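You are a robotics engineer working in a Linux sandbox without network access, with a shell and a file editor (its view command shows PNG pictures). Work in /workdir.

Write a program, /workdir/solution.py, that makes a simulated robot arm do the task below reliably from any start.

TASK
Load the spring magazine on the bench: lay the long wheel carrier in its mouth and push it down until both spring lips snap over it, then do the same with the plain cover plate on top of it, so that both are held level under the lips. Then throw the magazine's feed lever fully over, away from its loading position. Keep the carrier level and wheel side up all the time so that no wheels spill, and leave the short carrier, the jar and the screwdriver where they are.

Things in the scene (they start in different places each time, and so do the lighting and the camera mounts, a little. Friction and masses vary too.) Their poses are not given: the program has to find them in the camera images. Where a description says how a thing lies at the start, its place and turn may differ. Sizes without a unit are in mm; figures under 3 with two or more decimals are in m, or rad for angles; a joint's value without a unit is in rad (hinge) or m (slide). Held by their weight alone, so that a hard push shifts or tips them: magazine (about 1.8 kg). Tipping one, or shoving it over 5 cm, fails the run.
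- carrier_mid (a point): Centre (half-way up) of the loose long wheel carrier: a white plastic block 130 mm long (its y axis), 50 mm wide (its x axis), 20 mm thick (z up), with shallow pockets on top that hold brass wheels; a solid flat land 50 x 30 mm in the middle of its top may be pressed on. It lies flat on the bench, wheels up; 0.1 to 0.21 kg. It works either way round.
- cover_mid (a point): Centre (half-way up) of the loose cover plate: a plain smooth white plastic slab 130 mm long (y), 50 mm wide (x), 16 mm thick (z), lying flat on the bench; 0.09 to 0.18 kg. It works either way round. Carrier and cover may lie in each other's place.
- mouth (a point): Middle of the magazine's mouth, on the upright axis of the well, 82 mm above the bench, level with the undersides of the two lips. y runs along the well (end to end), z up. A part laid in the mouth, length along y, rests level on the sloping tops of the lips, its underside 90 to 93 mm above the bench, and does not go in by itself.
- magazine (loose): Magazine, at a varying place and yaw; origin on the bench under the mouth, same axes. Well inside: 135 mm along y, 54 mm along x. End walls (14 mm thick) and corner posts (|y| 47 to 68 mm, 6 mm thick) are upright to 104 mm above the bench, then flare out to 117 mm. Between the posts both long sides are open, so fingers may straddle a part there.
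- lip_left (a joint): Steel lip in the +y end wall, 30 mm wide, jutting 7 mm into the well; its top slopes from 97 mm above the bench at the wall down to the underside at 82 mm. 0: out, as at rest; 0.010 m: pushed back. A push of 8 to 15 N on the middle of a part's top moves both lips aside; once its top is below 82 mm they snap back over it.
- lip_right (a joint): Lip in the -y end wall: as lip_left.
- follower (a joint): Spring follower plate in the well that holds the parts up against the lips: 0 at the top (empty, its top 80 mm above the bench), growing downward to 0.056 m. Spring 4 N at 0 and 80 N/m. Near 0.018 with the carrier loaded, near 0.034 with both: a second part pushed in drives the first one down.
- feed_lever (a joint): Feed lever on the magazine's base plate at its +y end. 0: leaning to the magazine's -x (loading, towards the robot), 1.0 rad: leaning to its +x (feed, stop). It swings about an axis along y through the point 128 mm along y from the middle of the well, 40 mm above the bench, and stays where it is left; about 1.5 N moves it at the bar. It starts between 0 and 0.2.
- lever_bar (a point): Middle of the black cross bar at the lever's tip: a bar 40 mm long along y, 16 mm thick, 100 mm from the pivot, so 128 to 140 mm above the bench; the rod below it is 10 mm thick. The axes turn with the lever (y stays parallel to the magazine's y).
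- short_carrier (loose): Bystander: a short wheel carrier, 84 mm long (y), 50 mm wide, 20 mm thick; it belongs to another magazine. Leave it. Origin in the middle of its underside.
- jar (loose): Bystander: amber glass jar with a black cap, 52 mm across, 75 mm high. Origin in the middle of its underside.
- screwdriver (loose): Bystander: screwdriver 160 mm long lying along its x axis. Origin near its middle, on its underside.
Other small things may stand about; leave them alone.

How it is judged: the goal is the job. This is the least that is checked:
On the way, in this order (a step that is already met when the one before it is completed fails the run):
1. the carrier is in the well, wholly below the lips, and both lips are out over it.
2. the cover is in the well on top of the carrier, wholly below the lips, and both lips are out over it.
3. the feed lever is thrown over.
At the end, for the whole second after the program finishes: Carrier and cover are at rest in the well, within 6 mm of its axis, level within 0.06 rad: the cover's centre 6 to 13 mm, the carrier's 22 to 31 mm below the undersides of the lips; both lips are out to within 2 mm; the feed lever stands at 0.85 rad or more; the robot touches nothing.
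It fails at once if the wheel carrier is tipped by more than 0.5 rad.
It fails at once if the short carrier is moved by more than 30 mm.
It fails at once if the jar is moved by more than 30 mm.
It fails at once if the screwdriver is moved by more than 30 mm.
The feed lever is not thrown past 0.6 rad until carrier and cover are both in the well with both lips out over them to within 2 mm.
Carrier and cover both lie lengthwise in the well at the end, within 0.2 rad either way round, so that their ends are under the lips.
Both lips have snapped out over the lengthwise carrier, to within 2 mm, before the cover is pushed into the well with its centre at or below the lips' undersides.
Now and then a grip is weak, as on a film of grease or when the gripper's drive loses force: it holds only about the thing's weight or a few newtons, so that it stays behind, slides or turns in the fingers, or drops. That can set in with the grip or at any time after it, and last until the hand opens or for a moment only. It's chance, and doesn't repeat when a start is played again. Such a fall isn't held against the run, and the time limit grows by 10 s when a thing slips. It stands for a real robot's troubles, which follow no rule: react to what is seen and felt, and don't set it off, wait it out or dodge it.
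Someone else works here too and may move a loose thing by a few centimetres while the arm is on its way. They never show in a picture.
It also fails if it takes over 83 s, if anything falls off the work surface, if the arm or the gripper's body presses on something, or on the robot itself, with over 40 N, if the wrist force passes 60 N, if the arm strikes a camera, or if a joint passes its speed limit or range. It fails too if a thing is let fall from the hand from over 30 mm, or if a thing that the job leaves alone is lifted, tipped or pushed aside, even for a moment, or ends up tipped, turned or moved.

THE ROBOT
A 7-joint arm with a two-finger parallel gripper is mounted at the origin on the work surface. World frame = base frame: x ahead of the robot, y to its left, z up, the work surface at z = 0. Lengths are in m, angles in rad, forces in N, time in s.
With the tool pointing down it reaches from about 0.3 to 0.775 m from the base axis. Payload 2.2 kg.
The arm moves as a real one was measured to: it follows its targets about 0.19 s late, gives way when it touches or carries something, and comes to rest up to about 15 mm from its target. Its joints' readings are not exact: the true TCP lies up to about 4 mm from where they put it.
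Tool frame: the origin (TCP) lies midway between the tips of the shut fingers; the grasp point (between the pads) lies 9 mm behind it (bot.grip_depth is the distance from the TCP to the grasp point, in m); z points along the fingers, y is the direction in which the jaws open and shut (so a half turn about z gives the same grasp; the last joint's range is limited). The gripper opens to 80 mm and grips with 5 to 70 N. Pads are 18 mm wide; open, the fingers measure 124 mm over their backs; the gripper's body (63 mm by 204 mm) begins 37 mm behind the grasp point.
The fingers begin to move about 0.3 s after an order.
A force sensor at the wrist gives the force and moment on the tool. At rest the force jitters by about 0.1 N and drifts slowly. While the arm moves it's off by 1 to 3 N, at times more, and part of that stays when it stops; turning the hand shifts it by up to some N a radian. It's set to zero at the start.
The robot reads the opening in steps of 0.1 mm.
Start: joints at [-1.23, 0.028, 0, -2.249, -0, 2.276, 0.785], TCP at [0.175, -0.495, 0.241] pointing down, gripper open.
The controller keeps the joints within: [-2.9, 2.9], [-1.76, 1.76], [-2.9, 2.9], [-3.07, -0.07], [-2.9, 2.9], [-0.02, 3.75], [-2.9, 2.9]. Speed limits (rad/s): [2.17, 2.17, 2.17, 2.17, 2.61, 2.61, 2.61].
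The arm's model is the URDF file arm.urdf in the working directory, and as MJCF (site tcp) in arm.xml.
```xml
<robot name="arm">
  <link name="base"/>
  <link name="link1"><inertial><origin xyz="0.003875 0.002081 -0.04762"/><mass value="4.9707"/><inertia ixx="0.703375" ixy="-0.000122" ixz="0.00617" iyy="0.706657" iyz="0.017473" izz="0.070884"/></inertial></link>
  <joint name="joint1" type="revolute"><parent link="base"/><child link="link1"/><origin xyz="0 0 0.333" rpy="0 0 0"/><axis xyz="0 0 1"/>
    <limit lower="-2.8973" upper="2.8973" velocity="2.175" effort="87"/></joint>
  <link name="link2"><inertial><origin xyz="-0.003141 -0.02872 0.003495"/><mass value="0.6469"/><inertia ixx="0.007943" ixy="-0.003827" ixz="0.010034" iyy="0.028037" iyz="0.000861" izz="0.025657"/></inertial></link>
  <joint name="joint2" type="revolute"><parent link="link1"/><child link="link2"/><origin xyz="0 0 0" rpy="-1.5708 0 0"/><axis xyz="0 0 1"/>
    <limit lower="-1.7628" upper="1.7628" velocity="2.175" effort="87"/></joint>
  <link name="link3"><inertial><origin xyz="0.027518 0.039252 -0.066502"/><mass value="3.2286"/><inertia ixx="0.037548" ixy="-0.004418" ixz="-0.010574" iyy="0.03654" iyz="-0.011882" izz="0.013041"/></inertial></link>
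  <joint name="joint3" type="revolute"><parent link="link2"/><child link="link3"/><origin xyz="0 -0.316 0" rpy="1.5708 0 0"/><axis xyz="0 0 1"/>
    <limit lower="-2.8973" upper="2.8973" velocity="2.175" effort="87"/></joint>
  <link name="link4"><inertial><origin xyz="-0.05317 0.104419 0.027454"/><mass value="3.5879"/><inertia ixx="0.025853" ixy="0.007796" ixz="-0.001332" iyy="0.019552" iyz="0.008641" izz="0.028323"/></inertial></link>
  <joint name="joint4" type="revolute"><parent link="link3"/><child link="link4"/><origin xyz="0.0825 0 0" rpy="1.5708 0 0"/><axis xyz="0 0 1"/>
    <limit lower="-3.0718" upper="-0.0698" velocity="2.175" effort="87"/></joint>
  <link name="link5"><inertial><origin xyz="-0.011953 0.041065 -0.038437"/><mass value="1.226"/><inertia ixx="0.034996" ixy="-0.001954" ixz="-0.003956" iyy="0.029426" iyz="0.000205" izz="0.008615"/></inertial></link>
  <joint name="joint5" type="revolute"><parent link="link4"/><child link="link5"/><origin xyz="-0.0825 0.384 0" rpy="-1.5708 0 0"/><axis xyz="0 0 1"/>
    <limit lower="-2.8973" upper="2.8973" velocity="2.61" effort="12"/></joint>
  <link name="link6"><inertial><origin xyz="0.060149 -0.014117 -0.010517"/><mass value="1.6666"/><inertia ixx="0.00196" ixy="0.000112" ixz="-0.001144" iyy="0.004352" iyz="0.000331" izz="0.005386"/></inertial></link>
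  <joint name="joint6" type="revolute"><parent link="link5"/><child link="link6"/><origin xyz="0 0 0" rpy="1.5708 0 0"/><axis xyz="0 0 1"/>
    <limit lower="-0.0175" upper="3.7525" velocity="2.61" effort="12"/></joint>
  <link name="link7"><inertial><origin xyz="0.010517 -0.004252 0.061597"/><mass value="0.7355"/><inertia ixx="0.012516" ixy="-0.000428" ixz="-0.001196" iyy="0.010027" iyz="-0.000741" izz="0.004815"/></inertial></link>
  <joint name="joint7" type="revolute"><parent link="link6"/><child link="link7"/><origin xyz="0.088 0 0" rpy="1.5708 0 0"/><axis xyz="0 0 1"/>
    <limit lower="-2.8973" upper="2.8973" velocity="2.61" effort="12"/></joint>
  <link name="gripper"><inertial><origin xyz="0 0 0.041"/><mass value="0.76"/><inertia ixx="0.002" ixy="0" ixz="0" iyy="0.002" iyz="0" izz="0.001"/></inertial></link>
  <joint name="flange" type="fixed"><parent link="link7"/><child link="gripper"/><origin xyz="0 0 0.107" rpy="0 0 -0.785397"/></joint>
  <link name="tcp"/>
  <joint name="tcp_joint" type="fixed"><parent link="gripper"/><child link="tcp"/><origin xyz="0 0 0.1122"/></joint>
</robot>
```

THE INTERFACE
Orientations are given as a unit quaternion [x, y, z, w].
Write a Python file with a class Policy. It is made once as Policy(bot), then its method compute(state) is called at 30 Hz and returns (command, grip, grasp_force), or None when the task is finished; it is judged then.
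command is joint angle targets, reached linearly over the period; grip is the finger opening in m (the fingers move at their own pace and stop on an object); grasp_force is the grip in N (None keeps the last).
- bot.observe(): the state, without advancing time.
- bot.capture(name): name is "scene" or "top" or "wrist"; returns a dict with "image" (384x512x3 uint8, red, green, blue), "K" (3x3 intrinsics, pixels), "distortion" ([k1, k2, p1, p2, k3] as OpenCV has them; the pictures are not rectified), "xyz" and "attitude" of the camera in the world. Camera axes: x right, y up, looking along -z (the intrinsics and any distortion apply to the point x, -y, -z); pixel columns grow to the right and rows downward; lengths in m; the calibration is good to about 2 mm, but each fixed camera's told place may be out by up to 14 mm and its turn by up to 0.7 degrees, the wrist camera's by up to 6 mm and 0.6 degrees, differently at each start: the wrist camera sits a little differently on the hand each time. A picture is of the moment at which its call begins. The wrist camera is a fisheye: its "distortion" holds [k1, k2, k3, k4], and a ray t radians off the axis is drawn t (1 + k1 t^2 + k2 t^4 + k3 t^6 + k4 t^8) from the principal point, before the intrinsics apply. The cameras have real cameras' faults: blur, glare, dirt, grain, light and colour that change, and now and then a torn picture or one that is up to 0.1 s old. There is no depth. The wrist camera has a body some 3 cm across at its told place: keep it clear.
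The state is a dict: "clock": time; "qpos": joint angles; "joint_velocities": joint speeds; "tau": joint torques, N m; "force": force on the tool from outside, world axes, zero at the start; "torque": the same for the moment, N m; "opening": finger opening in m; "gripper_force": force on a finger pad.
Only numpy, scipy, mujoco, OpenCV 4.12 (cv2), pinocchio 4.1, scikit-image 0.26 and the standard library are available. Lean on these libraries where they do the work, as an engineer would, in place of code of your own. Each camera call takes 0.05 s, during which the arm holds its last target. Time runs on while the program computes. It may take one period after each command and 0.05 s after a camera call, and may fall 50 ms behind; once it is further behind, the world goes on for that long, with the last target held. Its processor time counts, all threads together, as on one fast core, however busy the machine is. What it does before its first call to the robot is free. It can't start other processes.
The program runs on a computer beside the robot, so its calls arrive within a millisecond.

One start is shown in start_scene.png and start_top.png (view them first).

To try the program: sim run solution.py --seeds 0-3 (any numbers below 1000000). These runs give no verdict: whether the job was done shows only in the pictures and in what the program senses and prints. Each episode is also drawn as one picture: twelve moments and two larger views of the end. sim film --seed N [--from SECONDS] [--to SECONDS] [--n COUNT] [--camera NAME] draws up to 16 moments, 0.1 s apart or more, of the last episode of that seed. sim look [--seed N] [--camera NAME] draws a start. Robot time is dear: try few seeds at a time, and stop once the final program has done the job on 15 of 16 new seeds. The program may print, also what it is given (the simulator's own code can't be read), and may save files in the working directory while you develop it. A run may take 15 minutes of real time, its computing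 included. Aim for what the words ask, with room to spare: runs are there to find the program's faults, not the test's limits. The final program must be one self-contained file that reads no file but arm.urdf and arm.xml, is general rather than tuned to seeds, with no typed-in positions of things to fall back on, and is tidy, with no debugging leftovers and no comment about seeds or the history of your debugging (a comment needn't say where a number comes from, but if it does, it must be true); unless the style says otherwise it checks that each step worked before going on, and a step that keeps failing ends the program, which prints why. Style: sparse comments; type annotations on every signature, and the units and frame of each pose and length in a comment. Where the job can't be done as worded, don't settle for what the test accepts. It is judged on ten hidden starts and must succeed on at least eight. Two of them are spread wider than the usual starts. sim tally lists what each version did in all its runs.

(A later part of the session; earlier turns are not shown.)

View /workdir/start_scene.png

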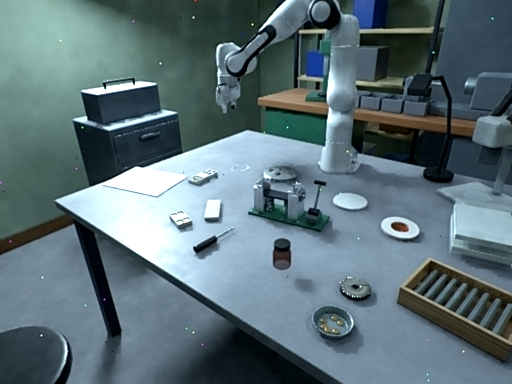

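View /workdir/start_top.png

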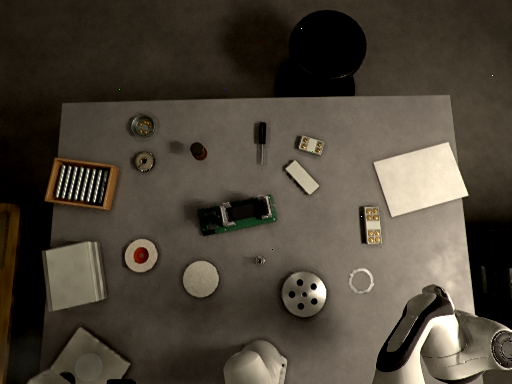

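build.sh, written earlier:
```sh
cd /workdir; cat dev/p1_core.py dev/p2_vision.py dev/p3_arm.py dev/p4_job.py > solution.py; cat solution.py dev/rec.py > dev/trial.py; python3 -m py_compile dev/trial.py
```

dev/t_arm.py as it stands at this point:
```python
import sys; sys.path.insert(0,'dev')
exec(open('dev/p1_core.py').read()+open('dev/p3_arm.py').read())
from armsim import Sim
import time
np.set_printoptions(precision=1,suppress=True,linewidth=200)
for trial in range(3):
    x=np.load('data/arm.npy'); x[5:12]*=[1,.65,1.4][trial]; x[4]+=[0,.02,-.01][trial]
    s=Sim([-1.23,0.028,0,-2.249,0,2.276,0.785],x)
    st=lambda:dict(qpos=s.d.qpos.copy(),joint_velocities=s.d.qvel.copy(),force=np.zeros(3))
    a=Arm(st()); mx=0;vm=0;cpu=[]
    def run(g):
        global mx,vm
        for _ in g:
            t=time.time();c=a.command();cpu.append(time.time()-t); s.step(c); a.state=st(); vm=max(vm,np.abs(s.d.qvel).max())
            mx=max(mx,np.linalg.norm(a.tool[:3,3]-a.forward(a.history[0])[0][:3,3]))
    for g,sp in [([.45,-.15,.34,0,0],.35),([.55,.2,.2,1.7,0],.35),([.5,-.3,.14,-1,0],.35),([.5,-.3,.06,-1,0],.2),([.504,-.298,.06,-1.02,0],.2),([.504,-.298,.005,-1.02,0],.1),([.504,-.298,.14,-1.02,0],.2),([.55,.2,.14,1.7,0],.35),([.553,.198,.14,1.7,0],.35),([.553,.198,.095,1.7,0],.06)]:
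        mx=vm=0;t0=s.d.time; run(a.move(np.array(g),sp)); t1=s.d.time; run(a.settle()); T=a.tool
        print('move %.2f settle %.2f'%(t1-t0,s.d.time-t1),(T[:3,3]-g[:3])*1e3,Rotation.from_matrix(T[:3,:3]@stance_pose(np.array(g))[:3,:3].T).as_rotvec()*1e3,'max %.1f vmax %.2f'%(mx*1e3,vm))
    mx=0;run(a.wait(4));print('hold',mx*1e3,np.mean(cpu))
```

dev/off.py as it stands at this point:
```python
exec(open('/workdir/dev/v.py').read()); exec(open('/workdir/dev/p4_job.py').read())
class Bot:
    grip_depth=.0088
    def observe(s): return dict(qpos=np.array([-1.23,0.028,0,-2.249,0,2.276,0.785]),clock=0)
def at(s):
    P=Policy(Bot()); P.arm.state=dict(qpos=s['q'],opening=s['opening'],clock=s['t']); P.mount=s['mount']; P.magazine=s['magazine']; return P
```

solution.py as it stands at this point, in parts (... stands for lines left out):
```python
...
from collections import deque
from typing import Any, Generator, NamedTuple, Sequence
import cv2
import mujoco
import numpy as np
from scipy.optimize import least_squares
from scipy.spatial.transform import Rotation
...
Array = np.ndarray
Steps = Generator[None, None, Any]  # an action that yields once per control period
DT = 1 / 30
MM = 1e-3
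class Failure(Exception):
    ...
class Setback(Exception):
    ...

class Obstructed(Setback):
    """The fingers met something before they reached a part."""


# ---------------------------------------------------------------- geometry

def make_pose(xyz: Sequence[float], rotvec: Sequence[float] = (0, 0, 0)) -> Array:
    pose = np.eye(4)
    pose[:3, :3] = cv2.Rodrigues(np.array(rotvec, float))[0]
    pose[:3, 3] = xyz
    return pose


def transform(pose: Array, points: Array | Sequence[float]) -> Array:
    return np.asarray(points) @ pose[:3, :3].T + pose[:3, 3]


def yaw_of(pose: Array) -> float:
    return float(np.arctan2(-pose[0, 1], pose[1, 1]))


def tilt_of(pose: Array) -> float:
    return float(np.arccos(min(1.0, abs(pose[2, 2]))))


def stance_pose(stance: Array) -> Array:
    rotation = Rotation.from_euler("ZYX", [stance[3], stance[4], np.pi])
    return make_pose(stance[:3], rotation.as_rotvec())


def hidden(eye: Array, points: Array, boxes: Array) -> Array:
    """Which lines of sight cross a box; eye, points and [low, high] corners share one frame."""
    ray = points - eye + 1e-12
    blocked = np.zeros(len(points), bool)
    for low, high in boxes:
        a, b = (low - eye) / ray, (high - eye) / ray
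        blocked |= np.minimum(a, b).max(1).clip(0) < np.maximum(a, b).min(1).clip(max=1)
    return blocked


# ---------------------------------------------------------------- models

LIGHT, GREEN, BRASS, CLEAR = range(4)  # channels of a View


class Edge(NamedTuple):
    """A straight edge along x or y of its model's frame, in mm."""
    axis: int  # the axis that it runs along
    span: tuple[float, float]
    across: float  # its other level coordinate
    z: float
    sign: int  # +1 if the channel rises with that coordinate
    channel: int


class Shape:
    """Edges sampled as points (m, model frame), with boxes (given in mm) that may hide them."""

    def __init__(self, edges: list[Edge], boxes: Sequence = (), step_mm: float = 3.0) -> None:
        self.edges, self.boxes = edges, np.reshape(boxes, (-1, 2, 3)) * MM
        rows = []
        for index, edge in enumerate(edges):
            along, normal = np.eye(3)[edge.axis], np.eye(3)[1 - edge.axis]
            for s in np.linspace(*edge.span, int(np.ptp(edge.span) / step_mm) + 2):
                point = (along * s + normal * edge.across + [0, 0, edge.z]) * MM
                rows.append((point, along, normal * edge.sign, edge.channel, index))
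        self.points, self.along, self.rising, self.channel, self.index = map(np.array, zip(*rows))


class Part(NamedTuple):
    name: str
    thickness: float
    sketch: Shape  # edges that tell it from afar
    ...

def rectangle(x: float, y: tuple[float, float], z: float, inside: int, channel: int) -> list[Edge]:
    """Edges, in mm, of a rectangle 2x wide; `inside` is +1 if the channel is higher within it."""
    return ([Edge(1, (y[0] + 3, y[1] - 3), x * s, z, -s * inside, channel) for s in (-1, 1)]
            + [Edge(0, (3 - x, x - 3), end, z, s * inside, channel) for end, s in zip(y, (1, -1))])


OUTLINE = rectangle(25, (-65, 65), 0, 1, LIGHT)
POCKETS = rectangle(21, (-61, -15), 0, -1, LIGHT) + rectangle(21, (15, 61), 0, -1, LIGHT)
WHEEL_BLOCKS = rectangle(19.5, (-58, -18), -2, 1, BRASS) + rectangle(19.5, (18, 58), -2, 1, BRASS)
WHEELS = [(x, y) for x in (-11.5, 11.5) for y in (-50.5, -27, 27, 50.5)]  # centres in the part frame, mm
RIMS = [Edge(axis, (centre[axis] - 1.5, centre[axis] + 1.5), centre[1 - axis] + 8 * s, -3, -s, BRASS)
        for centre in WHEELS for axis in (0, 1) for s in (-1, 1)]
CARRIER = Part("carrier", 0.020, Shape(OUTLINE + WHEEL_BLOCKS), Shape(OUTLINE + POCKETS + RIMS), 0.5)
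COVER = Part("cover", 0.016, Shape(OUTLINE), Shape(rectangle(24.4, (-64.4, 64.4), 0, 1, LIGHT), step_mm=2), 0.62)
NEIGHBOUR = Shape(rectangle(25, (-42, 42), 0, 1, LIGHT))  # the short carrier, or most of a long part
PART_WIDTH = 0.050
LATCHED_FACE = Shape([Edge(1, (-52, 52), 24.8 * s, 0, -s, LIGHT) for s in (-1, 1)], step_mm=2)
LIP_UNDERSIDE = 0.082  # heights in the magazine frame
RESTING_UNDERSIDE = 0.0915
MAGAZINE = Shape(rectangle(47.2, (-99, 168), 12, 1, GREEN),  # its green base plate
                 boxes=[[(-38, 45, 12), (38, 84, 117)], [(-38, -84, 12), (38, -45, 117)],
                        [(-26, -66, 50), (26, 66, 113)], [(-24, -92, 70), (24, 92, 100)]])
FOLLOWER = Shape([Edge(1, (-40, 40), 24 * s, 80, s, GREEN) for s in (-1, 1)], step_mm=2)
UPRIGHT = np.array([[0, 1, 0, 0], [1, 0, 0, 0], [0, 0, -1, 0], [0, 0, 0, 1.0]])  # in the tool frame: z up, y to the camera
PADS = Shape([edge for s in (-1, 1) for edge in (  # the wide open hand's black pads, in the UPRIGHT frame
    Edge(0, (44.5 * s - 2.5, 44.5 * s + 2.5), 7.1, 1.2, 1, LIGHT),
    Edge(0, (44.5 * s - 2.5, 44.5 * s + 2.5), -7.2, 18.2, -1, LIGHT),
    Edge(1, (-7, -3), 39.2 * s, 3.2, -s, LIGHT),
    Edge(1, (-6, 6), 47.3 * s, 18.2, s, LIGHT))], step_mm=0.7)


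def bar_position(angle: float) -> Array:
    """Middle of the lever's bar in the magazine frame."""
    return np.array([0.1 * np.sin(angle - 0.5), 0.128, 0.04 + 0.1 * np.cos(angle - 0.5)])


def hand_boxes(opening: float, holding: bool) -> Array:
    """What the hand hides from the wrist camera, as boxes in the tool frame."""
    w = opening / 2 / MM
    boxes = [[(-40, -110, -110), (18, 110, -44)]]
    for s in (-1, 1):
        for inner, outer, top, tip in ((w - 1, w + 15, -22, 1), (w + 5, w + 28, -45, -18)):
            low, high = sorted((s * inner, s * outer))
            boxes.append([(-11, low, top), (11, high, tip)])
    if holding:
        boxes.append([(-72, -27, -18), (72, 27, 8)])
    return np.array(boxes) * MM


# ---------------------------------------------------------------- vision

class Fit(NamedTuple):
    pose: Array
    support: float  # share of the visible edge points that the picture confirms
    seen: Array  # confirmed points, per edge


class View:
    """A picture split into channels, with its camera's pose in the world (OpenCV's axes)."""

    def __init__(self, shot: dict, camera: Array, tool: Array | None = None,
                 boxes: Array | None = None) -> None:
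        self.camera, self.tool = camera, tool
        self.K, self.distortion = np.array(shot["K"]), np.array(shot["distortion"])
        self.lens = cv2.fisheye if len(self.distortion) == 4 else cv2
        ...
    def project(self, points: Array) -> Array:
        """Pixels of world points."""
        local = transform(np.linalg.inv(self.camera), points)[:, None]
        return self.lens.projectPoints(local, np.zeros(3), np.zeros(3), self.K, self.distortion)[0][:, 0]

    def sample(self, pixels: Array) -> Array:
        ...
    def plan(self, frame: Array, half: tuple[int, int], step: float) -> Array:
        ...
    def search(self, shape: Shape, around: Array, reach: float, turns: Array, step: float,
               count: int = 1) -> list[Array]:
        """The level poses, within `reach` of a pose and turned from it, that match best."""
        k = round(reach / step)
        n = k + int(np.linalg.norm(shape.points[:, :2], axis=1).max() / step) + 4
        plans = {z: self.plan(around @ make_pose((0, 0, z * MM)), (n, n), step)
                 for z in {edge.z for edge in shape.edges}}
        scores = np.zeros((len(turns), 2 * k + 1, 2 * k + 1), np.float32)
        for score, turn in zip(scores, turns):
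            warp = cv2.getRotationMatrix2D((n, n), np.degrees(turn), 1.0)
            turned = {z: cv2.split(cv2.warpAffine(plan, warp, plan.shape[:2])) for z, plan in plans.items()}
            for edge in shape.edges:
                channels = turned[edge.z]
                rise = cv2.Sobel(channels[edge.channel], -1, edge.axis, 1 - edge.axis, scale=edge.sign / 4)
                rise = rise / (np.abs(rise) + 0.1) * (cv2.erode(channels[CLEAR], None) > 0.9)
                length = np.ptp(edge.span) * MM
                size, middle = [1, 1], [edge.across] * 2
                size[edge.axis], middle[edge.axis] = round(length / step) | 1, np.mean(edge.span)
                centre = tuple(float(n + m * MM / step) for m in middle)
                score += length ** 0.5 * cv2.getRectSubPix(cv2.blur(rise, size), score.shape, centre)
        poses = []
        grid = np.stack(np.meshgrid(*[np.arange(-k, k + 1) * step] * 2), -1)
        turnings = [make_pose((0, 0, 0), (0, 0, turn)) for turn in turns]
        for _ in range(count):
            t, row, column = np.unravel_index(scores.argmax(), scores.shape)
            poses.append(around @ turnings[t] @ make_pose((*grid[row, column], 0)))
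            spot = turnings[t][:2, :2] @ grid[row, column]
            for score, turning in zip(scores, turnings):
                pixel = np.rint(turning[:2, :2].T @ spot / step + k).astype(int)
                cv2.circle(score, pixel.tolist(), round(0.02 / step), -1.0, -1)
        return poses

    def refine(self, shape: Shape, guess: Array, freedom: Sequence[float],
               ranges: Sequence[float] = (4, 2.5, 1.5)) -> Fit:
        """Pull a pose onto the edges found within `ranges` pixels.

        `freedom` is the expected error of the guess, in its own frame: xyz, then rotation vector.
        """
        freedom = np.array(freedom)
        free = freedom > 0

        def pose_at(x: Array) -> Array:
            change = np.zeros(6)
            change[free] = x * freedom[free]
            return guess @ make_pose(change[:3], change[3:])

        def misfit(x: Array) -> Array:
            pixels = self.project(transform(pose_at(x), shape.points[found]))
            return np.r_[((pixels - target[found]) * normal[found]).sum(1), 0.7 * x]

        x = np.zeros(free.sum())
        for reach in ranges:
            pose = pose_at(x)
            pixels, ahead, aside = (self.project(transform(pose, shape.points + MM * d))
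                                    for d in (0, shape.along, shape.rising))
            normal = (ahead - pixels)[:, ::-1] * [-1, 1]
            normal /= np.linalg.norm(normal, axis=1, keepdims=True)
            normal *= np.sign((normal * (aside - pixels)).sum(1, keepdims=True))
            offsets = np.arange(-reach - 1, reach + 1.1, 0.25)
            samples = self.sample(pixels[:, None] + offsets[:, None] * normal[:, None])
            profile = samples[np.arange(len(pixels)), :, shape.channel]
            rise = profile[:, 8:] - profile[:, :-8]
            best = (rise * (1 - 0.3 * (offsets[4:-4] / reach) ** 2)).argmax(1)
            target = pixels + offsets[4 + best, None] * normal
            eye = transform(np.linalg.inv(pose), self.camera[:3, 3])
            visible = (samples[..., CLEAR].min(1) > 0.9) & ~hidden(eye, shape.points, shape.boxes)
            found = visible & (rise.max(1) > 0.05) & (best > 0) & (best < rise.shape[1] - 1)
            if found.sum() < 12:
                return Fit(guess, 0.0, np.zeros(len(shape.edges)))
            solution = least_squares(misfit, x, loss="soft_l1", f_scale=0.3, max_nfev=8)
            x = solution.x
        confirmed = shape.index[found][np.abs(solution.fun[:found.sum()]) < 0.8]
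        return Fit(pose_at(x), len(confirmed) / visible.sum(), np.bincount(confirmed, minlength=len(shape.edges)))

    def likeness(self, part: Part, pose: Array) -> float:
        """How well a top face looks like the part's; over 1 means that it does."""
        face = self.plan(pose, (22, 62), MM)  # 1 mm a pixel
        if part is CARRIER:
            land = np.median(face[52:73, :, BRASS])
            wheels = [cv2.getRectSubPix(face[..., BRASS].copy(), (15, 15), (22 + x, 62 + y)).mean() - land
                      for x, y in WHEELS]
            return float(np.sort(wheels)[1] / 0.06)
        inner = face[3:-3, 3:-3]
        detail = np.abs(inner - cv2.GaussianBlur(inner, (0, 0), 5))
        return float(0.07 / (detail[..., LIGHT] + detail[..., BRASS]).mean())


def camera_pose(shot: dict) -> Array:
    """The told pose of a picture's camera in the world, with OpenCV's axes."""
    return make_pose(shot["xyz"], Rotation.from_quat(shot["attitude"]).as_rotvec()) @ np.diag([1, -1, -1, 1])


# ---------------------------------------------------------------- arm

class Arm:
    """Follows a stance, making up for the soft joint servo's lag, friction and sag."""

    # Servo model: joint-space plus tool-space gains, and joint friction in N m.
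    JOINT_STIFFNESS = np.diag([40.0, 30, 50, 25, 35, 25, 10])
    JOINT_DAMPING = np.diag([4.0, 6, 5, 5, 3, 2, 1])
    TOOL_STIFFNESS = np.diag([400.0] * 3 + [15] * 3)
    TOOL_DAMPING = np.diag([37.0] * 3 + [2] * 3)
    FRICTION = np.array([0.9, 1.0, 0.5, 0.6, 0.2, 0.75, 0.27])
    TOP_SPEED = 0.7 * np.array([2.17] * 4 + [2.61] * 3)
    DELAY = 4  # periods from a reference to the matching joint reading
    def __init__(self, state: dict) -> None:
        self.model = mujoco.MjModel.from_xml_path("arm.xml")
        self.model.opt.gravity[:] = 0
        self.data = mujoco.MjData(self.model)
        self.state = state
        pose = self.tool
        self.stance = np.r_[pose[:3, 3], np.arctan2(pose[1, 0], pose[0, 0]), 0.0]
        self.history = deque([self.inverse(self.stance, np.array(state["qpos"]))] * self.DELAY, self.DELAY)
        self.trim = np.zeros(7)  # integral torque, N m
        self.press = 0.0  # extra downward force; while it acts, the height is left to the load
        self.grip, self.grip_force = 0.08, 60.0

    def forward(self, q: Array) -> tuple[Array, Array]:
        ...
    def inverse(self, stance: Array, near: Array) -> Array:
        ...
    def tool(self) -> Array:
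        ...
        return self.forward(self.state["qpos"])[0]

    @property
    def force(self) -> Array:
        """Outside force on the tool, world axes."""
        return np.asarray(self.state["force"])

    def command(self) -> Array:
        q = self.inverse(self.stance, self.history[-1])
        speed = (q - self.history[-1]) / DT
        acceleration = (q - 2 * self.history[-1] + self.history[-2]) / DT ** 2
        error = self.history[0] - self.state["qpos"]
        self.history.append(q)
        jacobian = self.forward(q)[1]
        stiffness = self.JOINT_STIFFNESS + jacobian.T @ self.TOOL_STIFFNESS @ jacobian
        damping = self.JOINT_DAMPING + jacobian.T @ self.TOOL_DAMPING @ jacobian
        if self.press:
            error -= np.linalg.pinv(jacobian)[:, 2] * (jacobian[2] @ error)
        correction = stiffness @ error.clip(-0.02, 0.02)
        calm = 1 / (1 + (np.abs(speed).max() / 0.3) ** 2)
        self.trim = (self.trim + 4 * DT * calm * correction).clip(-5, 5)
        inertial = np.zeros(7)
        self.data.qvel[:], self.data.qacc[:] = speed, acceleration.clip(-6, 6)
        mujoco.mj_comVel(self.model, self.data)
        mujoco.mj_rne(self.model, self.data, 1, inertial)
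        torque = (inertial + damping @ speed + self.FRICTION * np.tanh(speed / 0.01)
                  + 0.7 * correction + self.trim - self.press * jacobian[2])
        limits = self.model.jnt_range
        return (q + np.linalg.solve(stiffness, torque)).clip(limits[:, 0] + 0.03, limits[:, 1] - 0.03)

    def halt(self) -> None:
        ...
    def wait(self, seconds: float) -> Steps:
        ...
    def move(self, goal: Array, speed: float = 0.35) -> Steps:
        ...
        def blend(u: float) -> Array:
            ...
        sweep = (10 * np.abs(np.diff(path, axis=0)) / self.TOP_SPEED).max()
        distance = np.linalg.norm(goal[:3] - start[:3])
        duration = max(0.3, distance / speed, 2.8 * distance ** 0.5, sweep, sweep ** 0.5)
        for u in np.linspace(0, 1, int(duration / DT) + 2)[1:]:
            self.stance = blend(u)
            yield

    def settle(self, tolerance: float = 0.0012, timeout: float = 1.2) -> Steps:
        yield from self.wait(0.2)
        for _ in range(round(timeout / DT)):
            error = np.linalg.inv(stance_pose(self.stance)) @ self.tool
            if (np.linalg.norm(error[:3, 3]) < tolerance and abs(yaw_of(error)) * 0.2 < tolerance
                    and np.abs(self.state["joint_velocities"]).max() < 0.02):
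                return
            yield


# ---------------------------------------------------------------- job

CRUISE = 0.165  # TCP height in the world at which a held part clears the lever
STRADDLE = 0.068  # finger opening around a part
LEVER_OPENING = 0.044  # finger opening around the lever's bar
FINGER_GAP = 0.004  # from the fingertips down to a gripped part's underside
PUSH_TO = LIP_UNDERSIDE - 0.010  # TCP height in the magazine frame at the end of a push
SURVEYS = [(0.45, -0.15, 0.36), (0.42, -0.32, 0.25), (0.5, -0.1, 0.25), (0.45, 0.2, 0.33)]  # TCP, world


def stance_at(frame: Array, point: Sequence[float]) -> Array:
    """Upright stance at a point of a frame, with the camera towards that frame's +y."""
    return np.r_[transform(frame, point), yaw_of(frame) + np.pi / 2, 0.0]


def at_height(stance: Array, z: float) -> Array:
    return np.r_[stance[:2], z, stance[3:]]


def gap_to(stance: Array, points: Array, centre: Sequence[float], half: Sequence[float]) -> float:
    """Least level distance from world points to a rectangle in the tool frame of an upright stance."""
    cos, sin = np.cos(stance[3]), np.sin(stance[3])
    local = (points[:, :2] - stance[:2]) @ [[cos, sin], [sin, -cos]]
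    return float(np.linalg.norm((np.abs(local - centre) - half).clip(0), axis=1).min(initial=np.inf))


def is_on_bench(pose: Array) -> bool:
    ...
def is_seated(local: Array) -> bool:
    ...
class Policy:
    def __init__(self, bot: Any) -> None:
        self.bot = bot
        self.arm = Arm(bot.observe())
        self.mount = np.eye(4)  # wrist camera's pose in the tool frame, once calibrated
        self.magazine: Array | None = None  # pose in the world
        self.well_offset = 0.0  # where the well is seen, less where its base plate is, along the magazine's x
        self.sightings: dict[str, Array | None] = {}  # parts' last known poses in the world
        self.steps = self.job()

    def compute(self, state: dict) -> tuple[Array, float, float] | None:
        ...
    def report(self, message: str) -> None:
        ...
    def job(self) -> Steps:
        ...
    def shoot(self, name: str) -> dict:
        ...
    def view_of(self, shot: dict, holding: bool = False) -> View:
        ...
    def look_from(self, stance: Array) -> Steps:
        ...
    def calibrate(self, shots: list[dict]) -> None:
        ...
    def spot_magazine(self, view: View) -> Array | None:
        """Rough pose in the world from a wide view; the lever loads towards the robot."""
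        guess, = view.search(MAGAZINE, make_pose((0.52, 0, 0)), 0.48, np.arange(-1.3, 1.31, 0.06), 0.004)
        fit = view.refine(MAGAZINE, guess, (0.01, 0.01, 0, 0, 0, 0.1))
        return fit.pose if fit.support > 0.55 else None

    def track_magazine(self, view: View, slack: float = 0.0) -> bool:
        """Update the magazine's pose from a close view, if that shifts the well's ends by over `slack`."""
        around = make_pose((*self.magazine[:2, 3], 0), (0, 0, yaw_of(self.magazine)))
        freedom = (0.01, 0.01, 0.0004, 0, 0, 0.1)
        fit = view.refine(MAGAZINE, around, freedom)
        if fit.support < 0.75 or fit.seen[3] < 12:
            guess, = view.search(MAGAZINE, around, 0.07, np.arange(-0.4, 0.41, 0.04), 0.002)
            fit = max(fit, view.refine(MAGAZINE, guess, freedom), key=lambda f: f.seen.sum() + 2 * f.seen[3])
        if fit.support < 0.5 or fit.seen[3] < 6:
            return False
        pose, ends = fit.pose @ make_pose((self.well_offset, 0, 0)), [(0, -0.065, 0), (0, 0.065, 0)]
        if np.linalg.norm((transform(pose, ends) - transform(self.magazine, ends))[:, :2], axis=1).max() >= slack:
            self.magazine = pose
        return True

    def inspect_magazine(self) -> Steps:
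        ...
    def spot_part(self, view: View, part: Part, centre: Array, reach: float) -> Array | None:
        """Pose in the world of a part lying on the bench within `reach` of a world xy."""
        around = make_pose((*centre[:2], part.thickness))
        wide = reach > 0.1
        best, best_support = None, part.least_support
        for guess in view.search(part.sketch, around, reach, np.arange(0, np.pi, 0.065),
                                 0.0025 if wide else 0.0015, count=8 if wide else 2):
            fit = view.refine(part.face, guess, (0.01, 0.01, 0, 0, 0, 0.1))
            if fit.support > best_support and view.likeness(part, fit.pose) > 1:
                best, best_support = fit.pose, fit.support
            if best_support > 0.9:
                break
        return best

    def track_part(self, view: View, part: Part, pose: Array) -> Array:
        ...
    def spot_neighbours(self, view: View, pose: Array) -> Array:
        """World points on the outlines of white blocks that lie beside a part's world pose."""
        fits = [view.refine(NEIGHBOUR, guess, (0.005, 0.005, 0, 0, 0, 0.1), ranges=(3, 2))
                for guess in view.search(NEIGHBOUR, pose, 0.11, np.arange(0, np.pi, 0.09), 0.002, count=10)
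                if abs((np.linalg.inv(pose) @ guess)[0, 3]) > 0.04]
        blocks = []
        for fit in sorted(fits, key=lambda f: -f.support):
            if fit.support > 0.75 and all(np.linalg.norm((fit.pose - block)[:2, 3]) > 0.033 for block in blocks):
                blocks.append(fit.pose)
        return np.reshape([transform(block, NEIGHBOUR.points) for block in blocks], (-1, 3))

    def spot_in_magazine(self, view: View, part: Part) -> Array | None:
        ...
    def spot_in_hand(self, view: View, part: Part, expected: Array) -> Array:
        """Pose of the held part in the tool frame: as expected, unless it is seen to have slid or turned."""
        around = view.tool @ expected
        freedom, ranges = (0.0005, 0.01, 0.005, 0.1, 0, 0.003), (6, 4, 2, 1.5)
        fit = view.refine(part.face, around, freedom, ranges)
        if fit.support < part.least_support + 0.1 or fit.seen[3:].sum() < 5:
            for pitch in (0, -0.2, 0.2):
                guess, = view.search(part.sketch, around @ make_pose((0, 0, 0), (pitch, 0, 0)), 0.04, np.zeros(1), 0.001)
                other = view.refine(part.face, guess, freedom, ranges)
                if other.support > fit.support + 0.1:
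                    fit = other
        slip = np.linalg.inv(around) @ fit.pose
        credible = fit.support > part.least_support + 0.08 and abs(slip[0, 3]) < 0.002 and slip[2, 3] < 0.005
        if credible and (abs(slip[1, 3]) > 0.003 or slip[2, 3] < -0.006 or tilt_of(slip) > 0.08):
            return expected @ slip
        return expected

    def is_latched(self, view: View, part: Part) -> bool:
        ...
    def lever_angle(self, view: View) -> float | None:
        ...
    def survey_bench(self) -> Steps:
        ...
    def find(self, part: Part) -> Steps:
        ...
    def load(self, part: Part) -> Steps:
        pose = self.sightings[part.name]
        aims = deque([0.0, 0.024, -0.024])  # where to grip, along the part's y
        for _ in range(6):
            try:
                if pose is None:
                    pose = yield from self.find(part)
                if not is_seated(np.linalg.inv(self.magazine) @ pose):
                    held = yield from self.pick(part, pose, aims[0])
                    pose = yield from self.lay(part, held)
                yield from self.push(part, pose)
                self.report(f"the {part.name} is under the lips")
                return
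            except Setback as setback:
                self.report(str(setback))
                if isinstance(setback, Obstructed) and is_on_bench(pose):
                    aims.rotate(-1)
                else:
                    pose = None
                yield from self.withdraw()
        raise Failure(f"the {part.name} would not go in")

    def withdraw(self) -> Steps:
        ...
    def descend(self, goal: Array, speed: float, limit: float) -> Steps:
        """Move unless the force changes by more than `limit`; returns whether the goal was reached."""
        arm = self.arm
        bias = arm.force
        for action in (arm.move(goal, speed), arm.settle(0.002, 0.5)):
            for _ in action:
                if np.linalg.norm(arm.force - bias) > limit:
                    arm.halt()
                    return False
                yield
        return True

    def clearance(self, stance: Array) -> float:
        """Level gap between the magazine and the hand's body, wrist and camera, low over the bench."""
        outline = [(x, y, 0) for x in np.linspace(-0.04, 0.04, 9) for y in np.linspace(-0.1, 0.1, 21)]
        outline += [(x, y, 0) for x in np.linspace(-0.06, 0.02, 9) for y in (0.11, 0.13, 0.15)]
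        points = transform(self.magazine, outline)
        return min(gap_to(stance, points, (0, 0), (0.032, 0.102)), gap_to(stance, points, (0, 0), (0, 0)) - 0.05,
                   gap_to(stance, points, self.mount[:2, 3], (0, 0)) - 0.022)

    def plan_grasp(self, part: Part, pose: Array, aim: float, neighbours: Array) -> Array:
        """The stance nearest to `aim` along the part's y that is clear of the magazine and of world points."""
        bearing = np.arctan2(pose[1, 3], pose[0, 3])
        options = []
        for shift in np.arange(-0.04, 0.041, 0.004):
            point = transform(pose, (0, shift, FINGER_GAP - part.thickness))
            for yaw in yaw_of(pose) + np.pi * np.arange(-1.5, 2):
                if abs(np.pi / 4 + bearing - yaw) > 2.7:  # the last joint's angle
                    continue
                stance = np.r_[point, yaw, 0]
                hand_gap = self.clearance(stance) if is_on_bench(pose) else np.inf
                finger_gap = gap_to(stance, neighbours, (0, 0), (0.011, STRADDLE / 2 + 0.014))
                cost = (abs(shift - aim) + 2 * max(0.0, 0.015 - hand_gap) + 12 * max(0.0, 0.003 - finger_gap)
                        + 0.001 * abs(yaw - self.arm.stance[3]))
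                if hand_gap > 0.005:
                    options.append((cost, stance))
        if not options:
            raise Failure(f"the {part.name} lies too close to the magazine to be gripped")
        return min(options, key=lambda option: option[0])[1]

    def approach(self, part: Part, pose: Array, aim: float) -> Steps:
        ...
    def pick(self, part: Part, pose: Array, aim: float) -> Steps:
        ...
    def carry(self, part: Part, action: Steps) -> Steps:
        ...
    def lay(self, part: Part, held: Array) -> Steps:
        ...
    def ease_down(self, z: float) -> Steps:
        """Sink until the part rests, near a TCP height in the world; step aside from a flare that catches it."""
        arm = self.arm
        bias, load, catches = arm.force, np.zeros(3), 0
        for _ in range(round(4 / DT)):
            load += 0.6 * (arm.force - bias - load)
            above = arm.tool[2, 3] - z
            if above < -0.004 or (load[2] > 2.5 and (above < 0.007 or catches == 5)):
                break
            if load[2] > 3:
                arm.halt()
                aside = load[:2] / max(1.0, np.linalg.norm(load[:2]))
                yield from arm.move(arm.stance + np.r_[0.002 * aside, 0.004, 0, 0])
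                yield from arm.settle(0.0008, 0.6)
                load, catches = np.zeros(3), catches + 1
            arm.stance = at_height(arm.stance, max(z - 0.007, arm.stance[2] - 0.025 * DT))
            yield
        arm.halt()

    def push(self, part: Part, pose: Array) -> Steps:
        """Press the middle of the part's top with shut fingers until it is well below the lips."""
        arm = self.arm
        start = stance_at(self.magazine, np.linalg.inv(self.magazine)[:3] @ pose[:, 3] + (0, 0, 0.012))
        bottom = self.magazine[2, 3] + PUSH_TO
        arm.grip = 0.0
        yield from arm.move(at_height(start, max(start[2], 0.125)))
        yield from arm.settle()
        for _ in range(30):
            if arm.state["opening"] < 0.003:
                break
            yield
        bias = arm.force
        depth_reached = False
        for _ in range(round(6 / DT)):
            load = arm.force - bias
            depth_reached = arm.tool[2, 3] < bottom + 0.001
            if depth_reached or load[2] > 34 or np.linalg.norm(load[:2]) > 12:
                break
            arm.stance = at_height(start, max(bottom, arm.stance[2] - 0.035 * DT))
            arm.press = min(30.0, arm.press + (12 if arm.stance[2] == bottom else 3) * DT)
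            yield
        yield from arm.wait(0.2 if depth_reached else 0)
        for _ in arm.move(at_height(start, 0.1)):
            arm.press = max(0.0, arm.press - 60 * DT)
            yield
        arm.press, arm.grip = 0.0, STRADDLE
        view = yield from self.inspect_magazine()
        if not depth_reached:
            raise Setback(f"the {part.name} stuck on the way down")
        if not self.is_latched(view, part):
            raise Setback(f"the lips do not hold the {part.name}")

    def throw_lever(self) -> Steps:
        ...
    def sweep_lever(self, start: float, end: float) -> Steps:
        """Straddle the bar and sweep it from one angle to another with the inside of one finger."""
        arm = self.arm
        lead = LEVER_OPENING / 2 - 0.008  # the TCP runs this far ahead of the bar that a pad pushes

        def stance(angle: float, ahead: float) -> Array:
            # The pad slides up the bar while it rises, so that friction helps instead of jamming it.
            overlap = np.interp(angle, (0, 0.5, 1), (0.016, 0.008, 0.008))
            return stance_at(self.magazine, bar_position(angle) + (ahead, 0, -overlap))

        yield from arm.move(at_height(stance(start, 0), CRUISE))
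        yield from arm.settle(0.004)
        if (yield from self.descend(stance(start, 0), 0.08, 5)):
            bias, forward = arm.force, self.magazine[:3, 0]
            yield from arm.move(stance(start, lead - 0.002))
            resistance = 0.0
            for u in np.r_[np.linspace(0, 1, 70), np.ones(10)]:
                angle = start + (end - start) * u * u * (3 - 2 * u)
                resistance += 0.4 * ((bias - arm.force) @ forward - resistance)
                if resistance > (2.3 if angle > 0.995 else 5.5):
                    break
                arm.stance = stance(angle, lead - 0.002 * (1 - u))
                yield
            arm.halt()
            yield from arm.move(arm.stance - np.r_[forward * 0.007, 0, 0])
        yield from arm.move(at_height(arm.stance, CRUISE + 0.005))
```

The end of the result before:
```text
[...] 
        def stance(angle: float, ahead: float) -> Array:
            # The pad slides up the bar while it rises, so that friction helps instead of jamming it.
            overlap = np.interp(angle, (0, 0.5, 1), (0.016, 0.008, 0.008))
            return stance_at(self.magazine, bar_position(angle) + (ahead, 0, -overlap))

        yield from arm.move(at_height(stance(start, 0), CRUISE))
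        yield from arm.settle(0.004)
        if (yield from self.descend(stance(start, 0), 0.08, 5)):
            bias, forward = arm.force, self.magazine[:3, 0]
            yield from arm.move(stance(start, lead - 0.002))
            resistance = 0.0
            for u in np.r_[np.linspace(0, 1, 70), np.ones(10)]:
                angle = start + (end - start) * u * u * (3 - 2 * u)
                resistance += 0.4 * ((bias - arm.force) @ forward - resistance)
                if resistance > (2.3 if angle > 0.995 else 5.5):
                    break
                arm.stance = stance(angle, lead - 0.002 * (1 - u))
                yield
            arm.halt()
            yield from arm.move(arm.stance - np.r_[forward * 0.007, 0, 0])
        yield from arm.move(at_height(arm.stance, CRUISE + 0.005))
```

```bash
cd /workdir && cat dev/ed.py && cat > dev/tidy.py <<'EOF'
import sys; sys.path.insert(0,'dev')
from ed import sub
sub('dev/p1_core.py',[
('''def make_pose(xyz: Sequence[float], rotvec: Sequence[float] = (0, 0, 0)) -> Array:
''','''def make_pose(xyz: Sequence[float], rotvec: Sequence[float] = (0, 0, 0)) -> Array:
    """A pose from a position (m) and a rotation vector (rad) in its parent frame."""
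'''),
('''def transform(pose: Array, points: Array | Sequence[float]) -> Array:
''','''def transform(pose: Array, points: Array | Sequence[float]) -> Array:
    """Points (m) from a pose's own frame into its parent frame."""
'''),
('''def yaw_of(pose: Array) -> float:
''','''def yaw_of(pose: Array) -> float:
    """Turn (rad) of a pose's y axis about its parent frame's z."""
'''),
('''def tilt_of(pose: Array) -> float:
''','''def tilt_of(pose: Array) -> float:
    """Angle (rad) between a pose's z axis and its parent frame's."""
'''),
('''def stance_pose(stance: Array) -> Array:
''','''def stance_pose(stance: Array) -> Array:
    """The tool's pose in the world at a stance."""
'''),
('eye, points and [low, high] corners share one frame.','eye, points and [low, high] corners (m) share one frame.'),
])
sub('dev/p2_vision.py',[
('    thickness: float\n','    thickness: float  # m\n'),
('''OUTLINE = rectangle(25''','''# Edges of the parts, mm in the part frame.
OUTLINE = rectangle(25'''),
('# centres in the part frame, mm','# their centres'),
('''PART_WIDTH = 0.050
LATCHED_FACE = Shape([Edge(1, (-52, 52), 24.8 * s, 0, -s, LIGHT) for s in (-1, 1)], step_mm=2)
LIP_UNDERSIDE = 0.082  # heights in the magazine frame
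RESTING_UNDERSIDE = 0.0915
MAGAZINE''','''LATCHED_FACE = Shape([Edge(1, (-52, 52), 24.8 * s, 0, -s, LIGHT) for s in (-1, 1)], step_mm=2)
PART_WIDTH = 0.050  # m

LIP_UNDERSIDE = 0.082  # m, z in the magazine frame
RESTING_UNDERSIDE = 0.0915  # m, z in the magazine frame of a part that lies on the lips
# Edges and boxes of the magazine, mm in its frame.
MAGAZINE'''),
('''UPRIGHT = np.array([[0, 1, 0, 0], [1, 0, 0, 0], [0, 0, -1, 0], [0, 0, 0, 1.0]])  # in the tool frame: z up, y to the camera
PADS = Shape([edge for s in (-1, 1) for edge in (  # the wide open hand's black pads, in the UPRIGHT frame''',
'''
# A pose in the tool frame: at the TCP, z up the fingers, y towards the camera.
UPRIGHT = np.array([[0, 1, 0, 0], [1, 0, 0, 0], [0, 0, -1, 0], [0, 0, 0, 1.0]])
PADS = Shape([edge for s in (-1, 1) for edge in (  # the wide open hand's black pads, mm in the UPRIGHT frame'''),
("Middle of the lever's bar in the magazine frame.","Middle of the lever's bar, m in the magazine frame."),
("What the hand hides from the wrist camera, as boxes in the tool frame.","What a hand with this opening (m) hides from the wrist camera, as boxes in the tool frame (m)."),
('''class Fit(NamedTuple):
    pose: Array
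''','''class Fit(NamedTuple):
    pose: Array  # in the same frame as the view's camera
'''),
('''    """A picture split into channels, with its camera's pose in the world (OpenCV's axes)."""
''','''    """A picture split into channels.

    The poses of `camera` (OpenCV's axes) and `tool`, and all poses and points (m) given to the methods,
    share one frame, normally the world. `boxes` (m, tool frame) mask what they hide.
    """
'''),
('''        """Pixels of world points."""
''',''),
("The level poses, within `reach` of a pose and turned from it, that match best.","The poses that match best within `reach` (m) of `around` in its xy plane, on a grid of `step` (m)."),
("`freedom` is the expected error of the guess, in its own frame: xyz, then rotation vector.","`freedom` is the expected error of the guess, in its own frame: xyz (m), then rotation vector (rad)."),
("How well a top face looks like the part's; over 1 means that it does.","How well the top face at a pose looks like the part's; over 1 means that it does."),
])
sub('dev/p3_arm.py',[
("# Servo model: joint-space plus tool-space gains, and joint friction in N m.","# Servo model: joint-space plus tool-space gains in SI units, and joint friction in N m."),
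("[2.17] * 4 + [2.61] * 3)","[2.17] * 4 + [2.61] * 3)  # rad/s"),
("# extra downward force; while","# extra downward force, N; while"),
("self.grip, self.grip_force = 0.08, 60.0","self.grip, self.grip_force = 0.08, 60.0  # m, N"),
('''    def settle(self, tolerance: float = 0.0012, timeout: float = 1.2) -> Steps:
''','''    def settle(self, tolerance: float = 0.0012, timeout: float = 1.2) -> Steps:
        """Wait until the TCP rests within `tolerance` (m) of the stance."""
'''),
('''    def command(self) -> Array:
''','''    def command(self) -> Array:
        """Joint targets that make the servo exert the torques which the stance calls for."""
'''),
])
sub('dev/p4_job.py',[
('''CRUISE = 0.165  # TCP height in the world at which a held part clears the lever
STRADDLE = 0.068  # finger opening around a part
LEVER_OPENING = 0.044  # finger opening around the lever's bar
FINGER_GAP = 0.004  # from the fingertips down to a gripped part's underside
PUSH_TO = LIP_UNDERSIDE - 0.010  # TCP height in the magazine frame at the end of a push
SURVEYS = [(0.45, -0.15, 0.36), (0.42, -0.32, 0.25), (0.5, -0.1, 0.25), (0.45, 0.2, 0.33)]  # TCP, world
''','''CRUISE = 0.165  # m, TCP height in the world at which a held part clears the lever
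STRADDLE = 0.068  # m, finger opening around a part
LEVER_OPENING = 0.044  # m, finger opening around the lever's bar
FINGER_GAP = 0.004  # m, from the fingertips down to a gripped part's underside
PUSH_TO = LIP_UNDERSIDE - 0.010  # m, TCP height in the magazine frame at the end of a push
SEARCH_CENTRE, SEARCH_REACH = (0.52, 0, 0), 0.48  # m, world: the stretch of bench that is searched
# TCP places (m, world) from which the wrist camera surveys the bench.
SURVEYS = [(0.45, -0.15, 0.36), (0.42, -0.32, 0.25), (0.5, -0.1, 0.25), (0.45, 0.2, 0.33)]
'''),
("Upright stance at a point of a frame, with the camera towards that frame's +y.","Upright stance at a point (m) of a frame posed in the world, with the camera towards that frame's +y."),
('''def at_height(stance: Array, z: float) -> Array:
''','''def at_height(stance: Array, z: float) -> Array:
    """The same stance at a height z (m) in the world."""
'''),
("Least level distance from world points to a rectangle in the tool frame of an upright stance.","Least level distance (m) from world points to a rectangle (m, tool frame) of an upright stance."),
("# where the well is seen, less where its base plate is, along the magazine's x","# m, from the base plate's axis to the well's, along the magazine's x"),
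("guess, = view.search(MAGAZINE, make_pose((0.52, 0, 0)), 0.48, np.arange(-1.3, 1.31, 0.06), 0.004)","guess, = view.search(MAGAZINE, make_pose(SEARCH_CENTRE), SEARCH_REACH, np.arange(-1.3, 1.31, 0.06), 0.004)"),
("Update the magazine's pose from a close view, if that shifts the well's ends by over `slack`.","Whether a close view shows the magazine; its pose is updated if the well has shifted by `slack` (m)."),
("within `reach` of a world xy.","within `reach` (m) of a world xy."),
("World points on the outlines","World points (m) on the outlines"),
('''                guess, = view.search(part.sketch, around @ make_pose((0, 0, 0), (pitch, 0, 0)), 0.04, np.zeros(1), 0.001)
''','''                pitched = around @ make_pose((0, 0, 0), (pitch, 0, 0))
                guess, = view.search(part.sketch, pitched, 0.04, np.zeros(1), 0.001)
'''),
('''        pose = self.sightings[part.name]
        aims = deque([0.0, 0.024, -0.024])  # where to grip, along the part's y''','''        pose = self.sightings[part.name]  # in the world; None while it has to be looked for
        aims = deque([0.0, 0.024, -0.024])  # where to grip, m along the part's y'''),
("Move unless the force changes by more than `limit`; returns whether the goal was reached.","Move to a stance unless the force changes by over `limit` (N); returns whether it was reached."),
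("Level gap between the magazine and the hand's body, wrist and camera, low over the bench.","Level gap (m) between the magazine and the hand's body, wrist and camera, at a low stance."),
('''        outline = [(x, y, 0) for x in np.linspace(-0.04, 0.04, 9) for y in np.linspace(-0.1, 0.1, 21)]
''','''        # The walls and the lever from above, m in the magazine frame.
        outline = [(x, y, 0) for x in np.linspace(-0.04, 0.04, 9) for y in np.linspace(-0.1, 0.1, 21)]
'''),
('''"""The stance nearest to `aim` along the part's y that is clear of the magazine and of world points."""''',
 '''"""The stance nearest to `aim` (m along y of a world pose) that clears the magazine and world points."""'''),
("near a TCP height in the world; step aside from a flare that catches it.","near a TCP height z (m, world); step aside from a flare that catches it."),
("Press the middle of the part's top with shut fingers until it is well below the lips.","With shut fingers, press the middle of the part at a world pose until it is well below the lips."),
("# the TCP runs this far ahead of the bar that a pad pushes","# m that the TCP runs ahead of the bar, along the magazine's x"),
])
EOF
python3 dev/tidy.py && bash dev/build.sh && awk 'length>120{print FILENAME": "FNR": "length}' solution.py
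python3 - <<'EOF'
import ast
src=open('/workdir/solution.py').read(); t=ast.parse(src)
for n in ast.walk(t):
    if isinstance(n,ast.FunctionDef):
        if n.returns is None or any(a.annotation is None and a.arg!='self' for a in n.args.args): print('unannotated',n.name)
import re,collections
names=collections.Counter(re.findall(r'[A-Za-z_]\w*',src))
for n in ast.walk(t):
    if isinstance(n,(ast.FunctionDef,ast.ClassDef)) and names[n.name]<2: print('unused',n.name)
    if isinstance(n,ast.Name) and isinstance(n.ctx,ast.Store) and names[n.id]<2: print('unused',n.id)
    if isinstance(n,ast.alias) and names[(n.asname or n.name)]<2: print('unused import',n.name)
EOF
```

```text
def sub(f,pairs):
    s=open(f).read()
    for a,b in pairs:
        assert s.count(a)==1,(a,s.count(a)); s=s.replace(a,b)
    open(f,'w').write(s)
def between(f,a,b,new):
    s=open(f).read(); i=s.index(a); j=s.index(b,i); open(f,'w').write(s[:i]+new+s[j:])
unused Policy
unused compute
```

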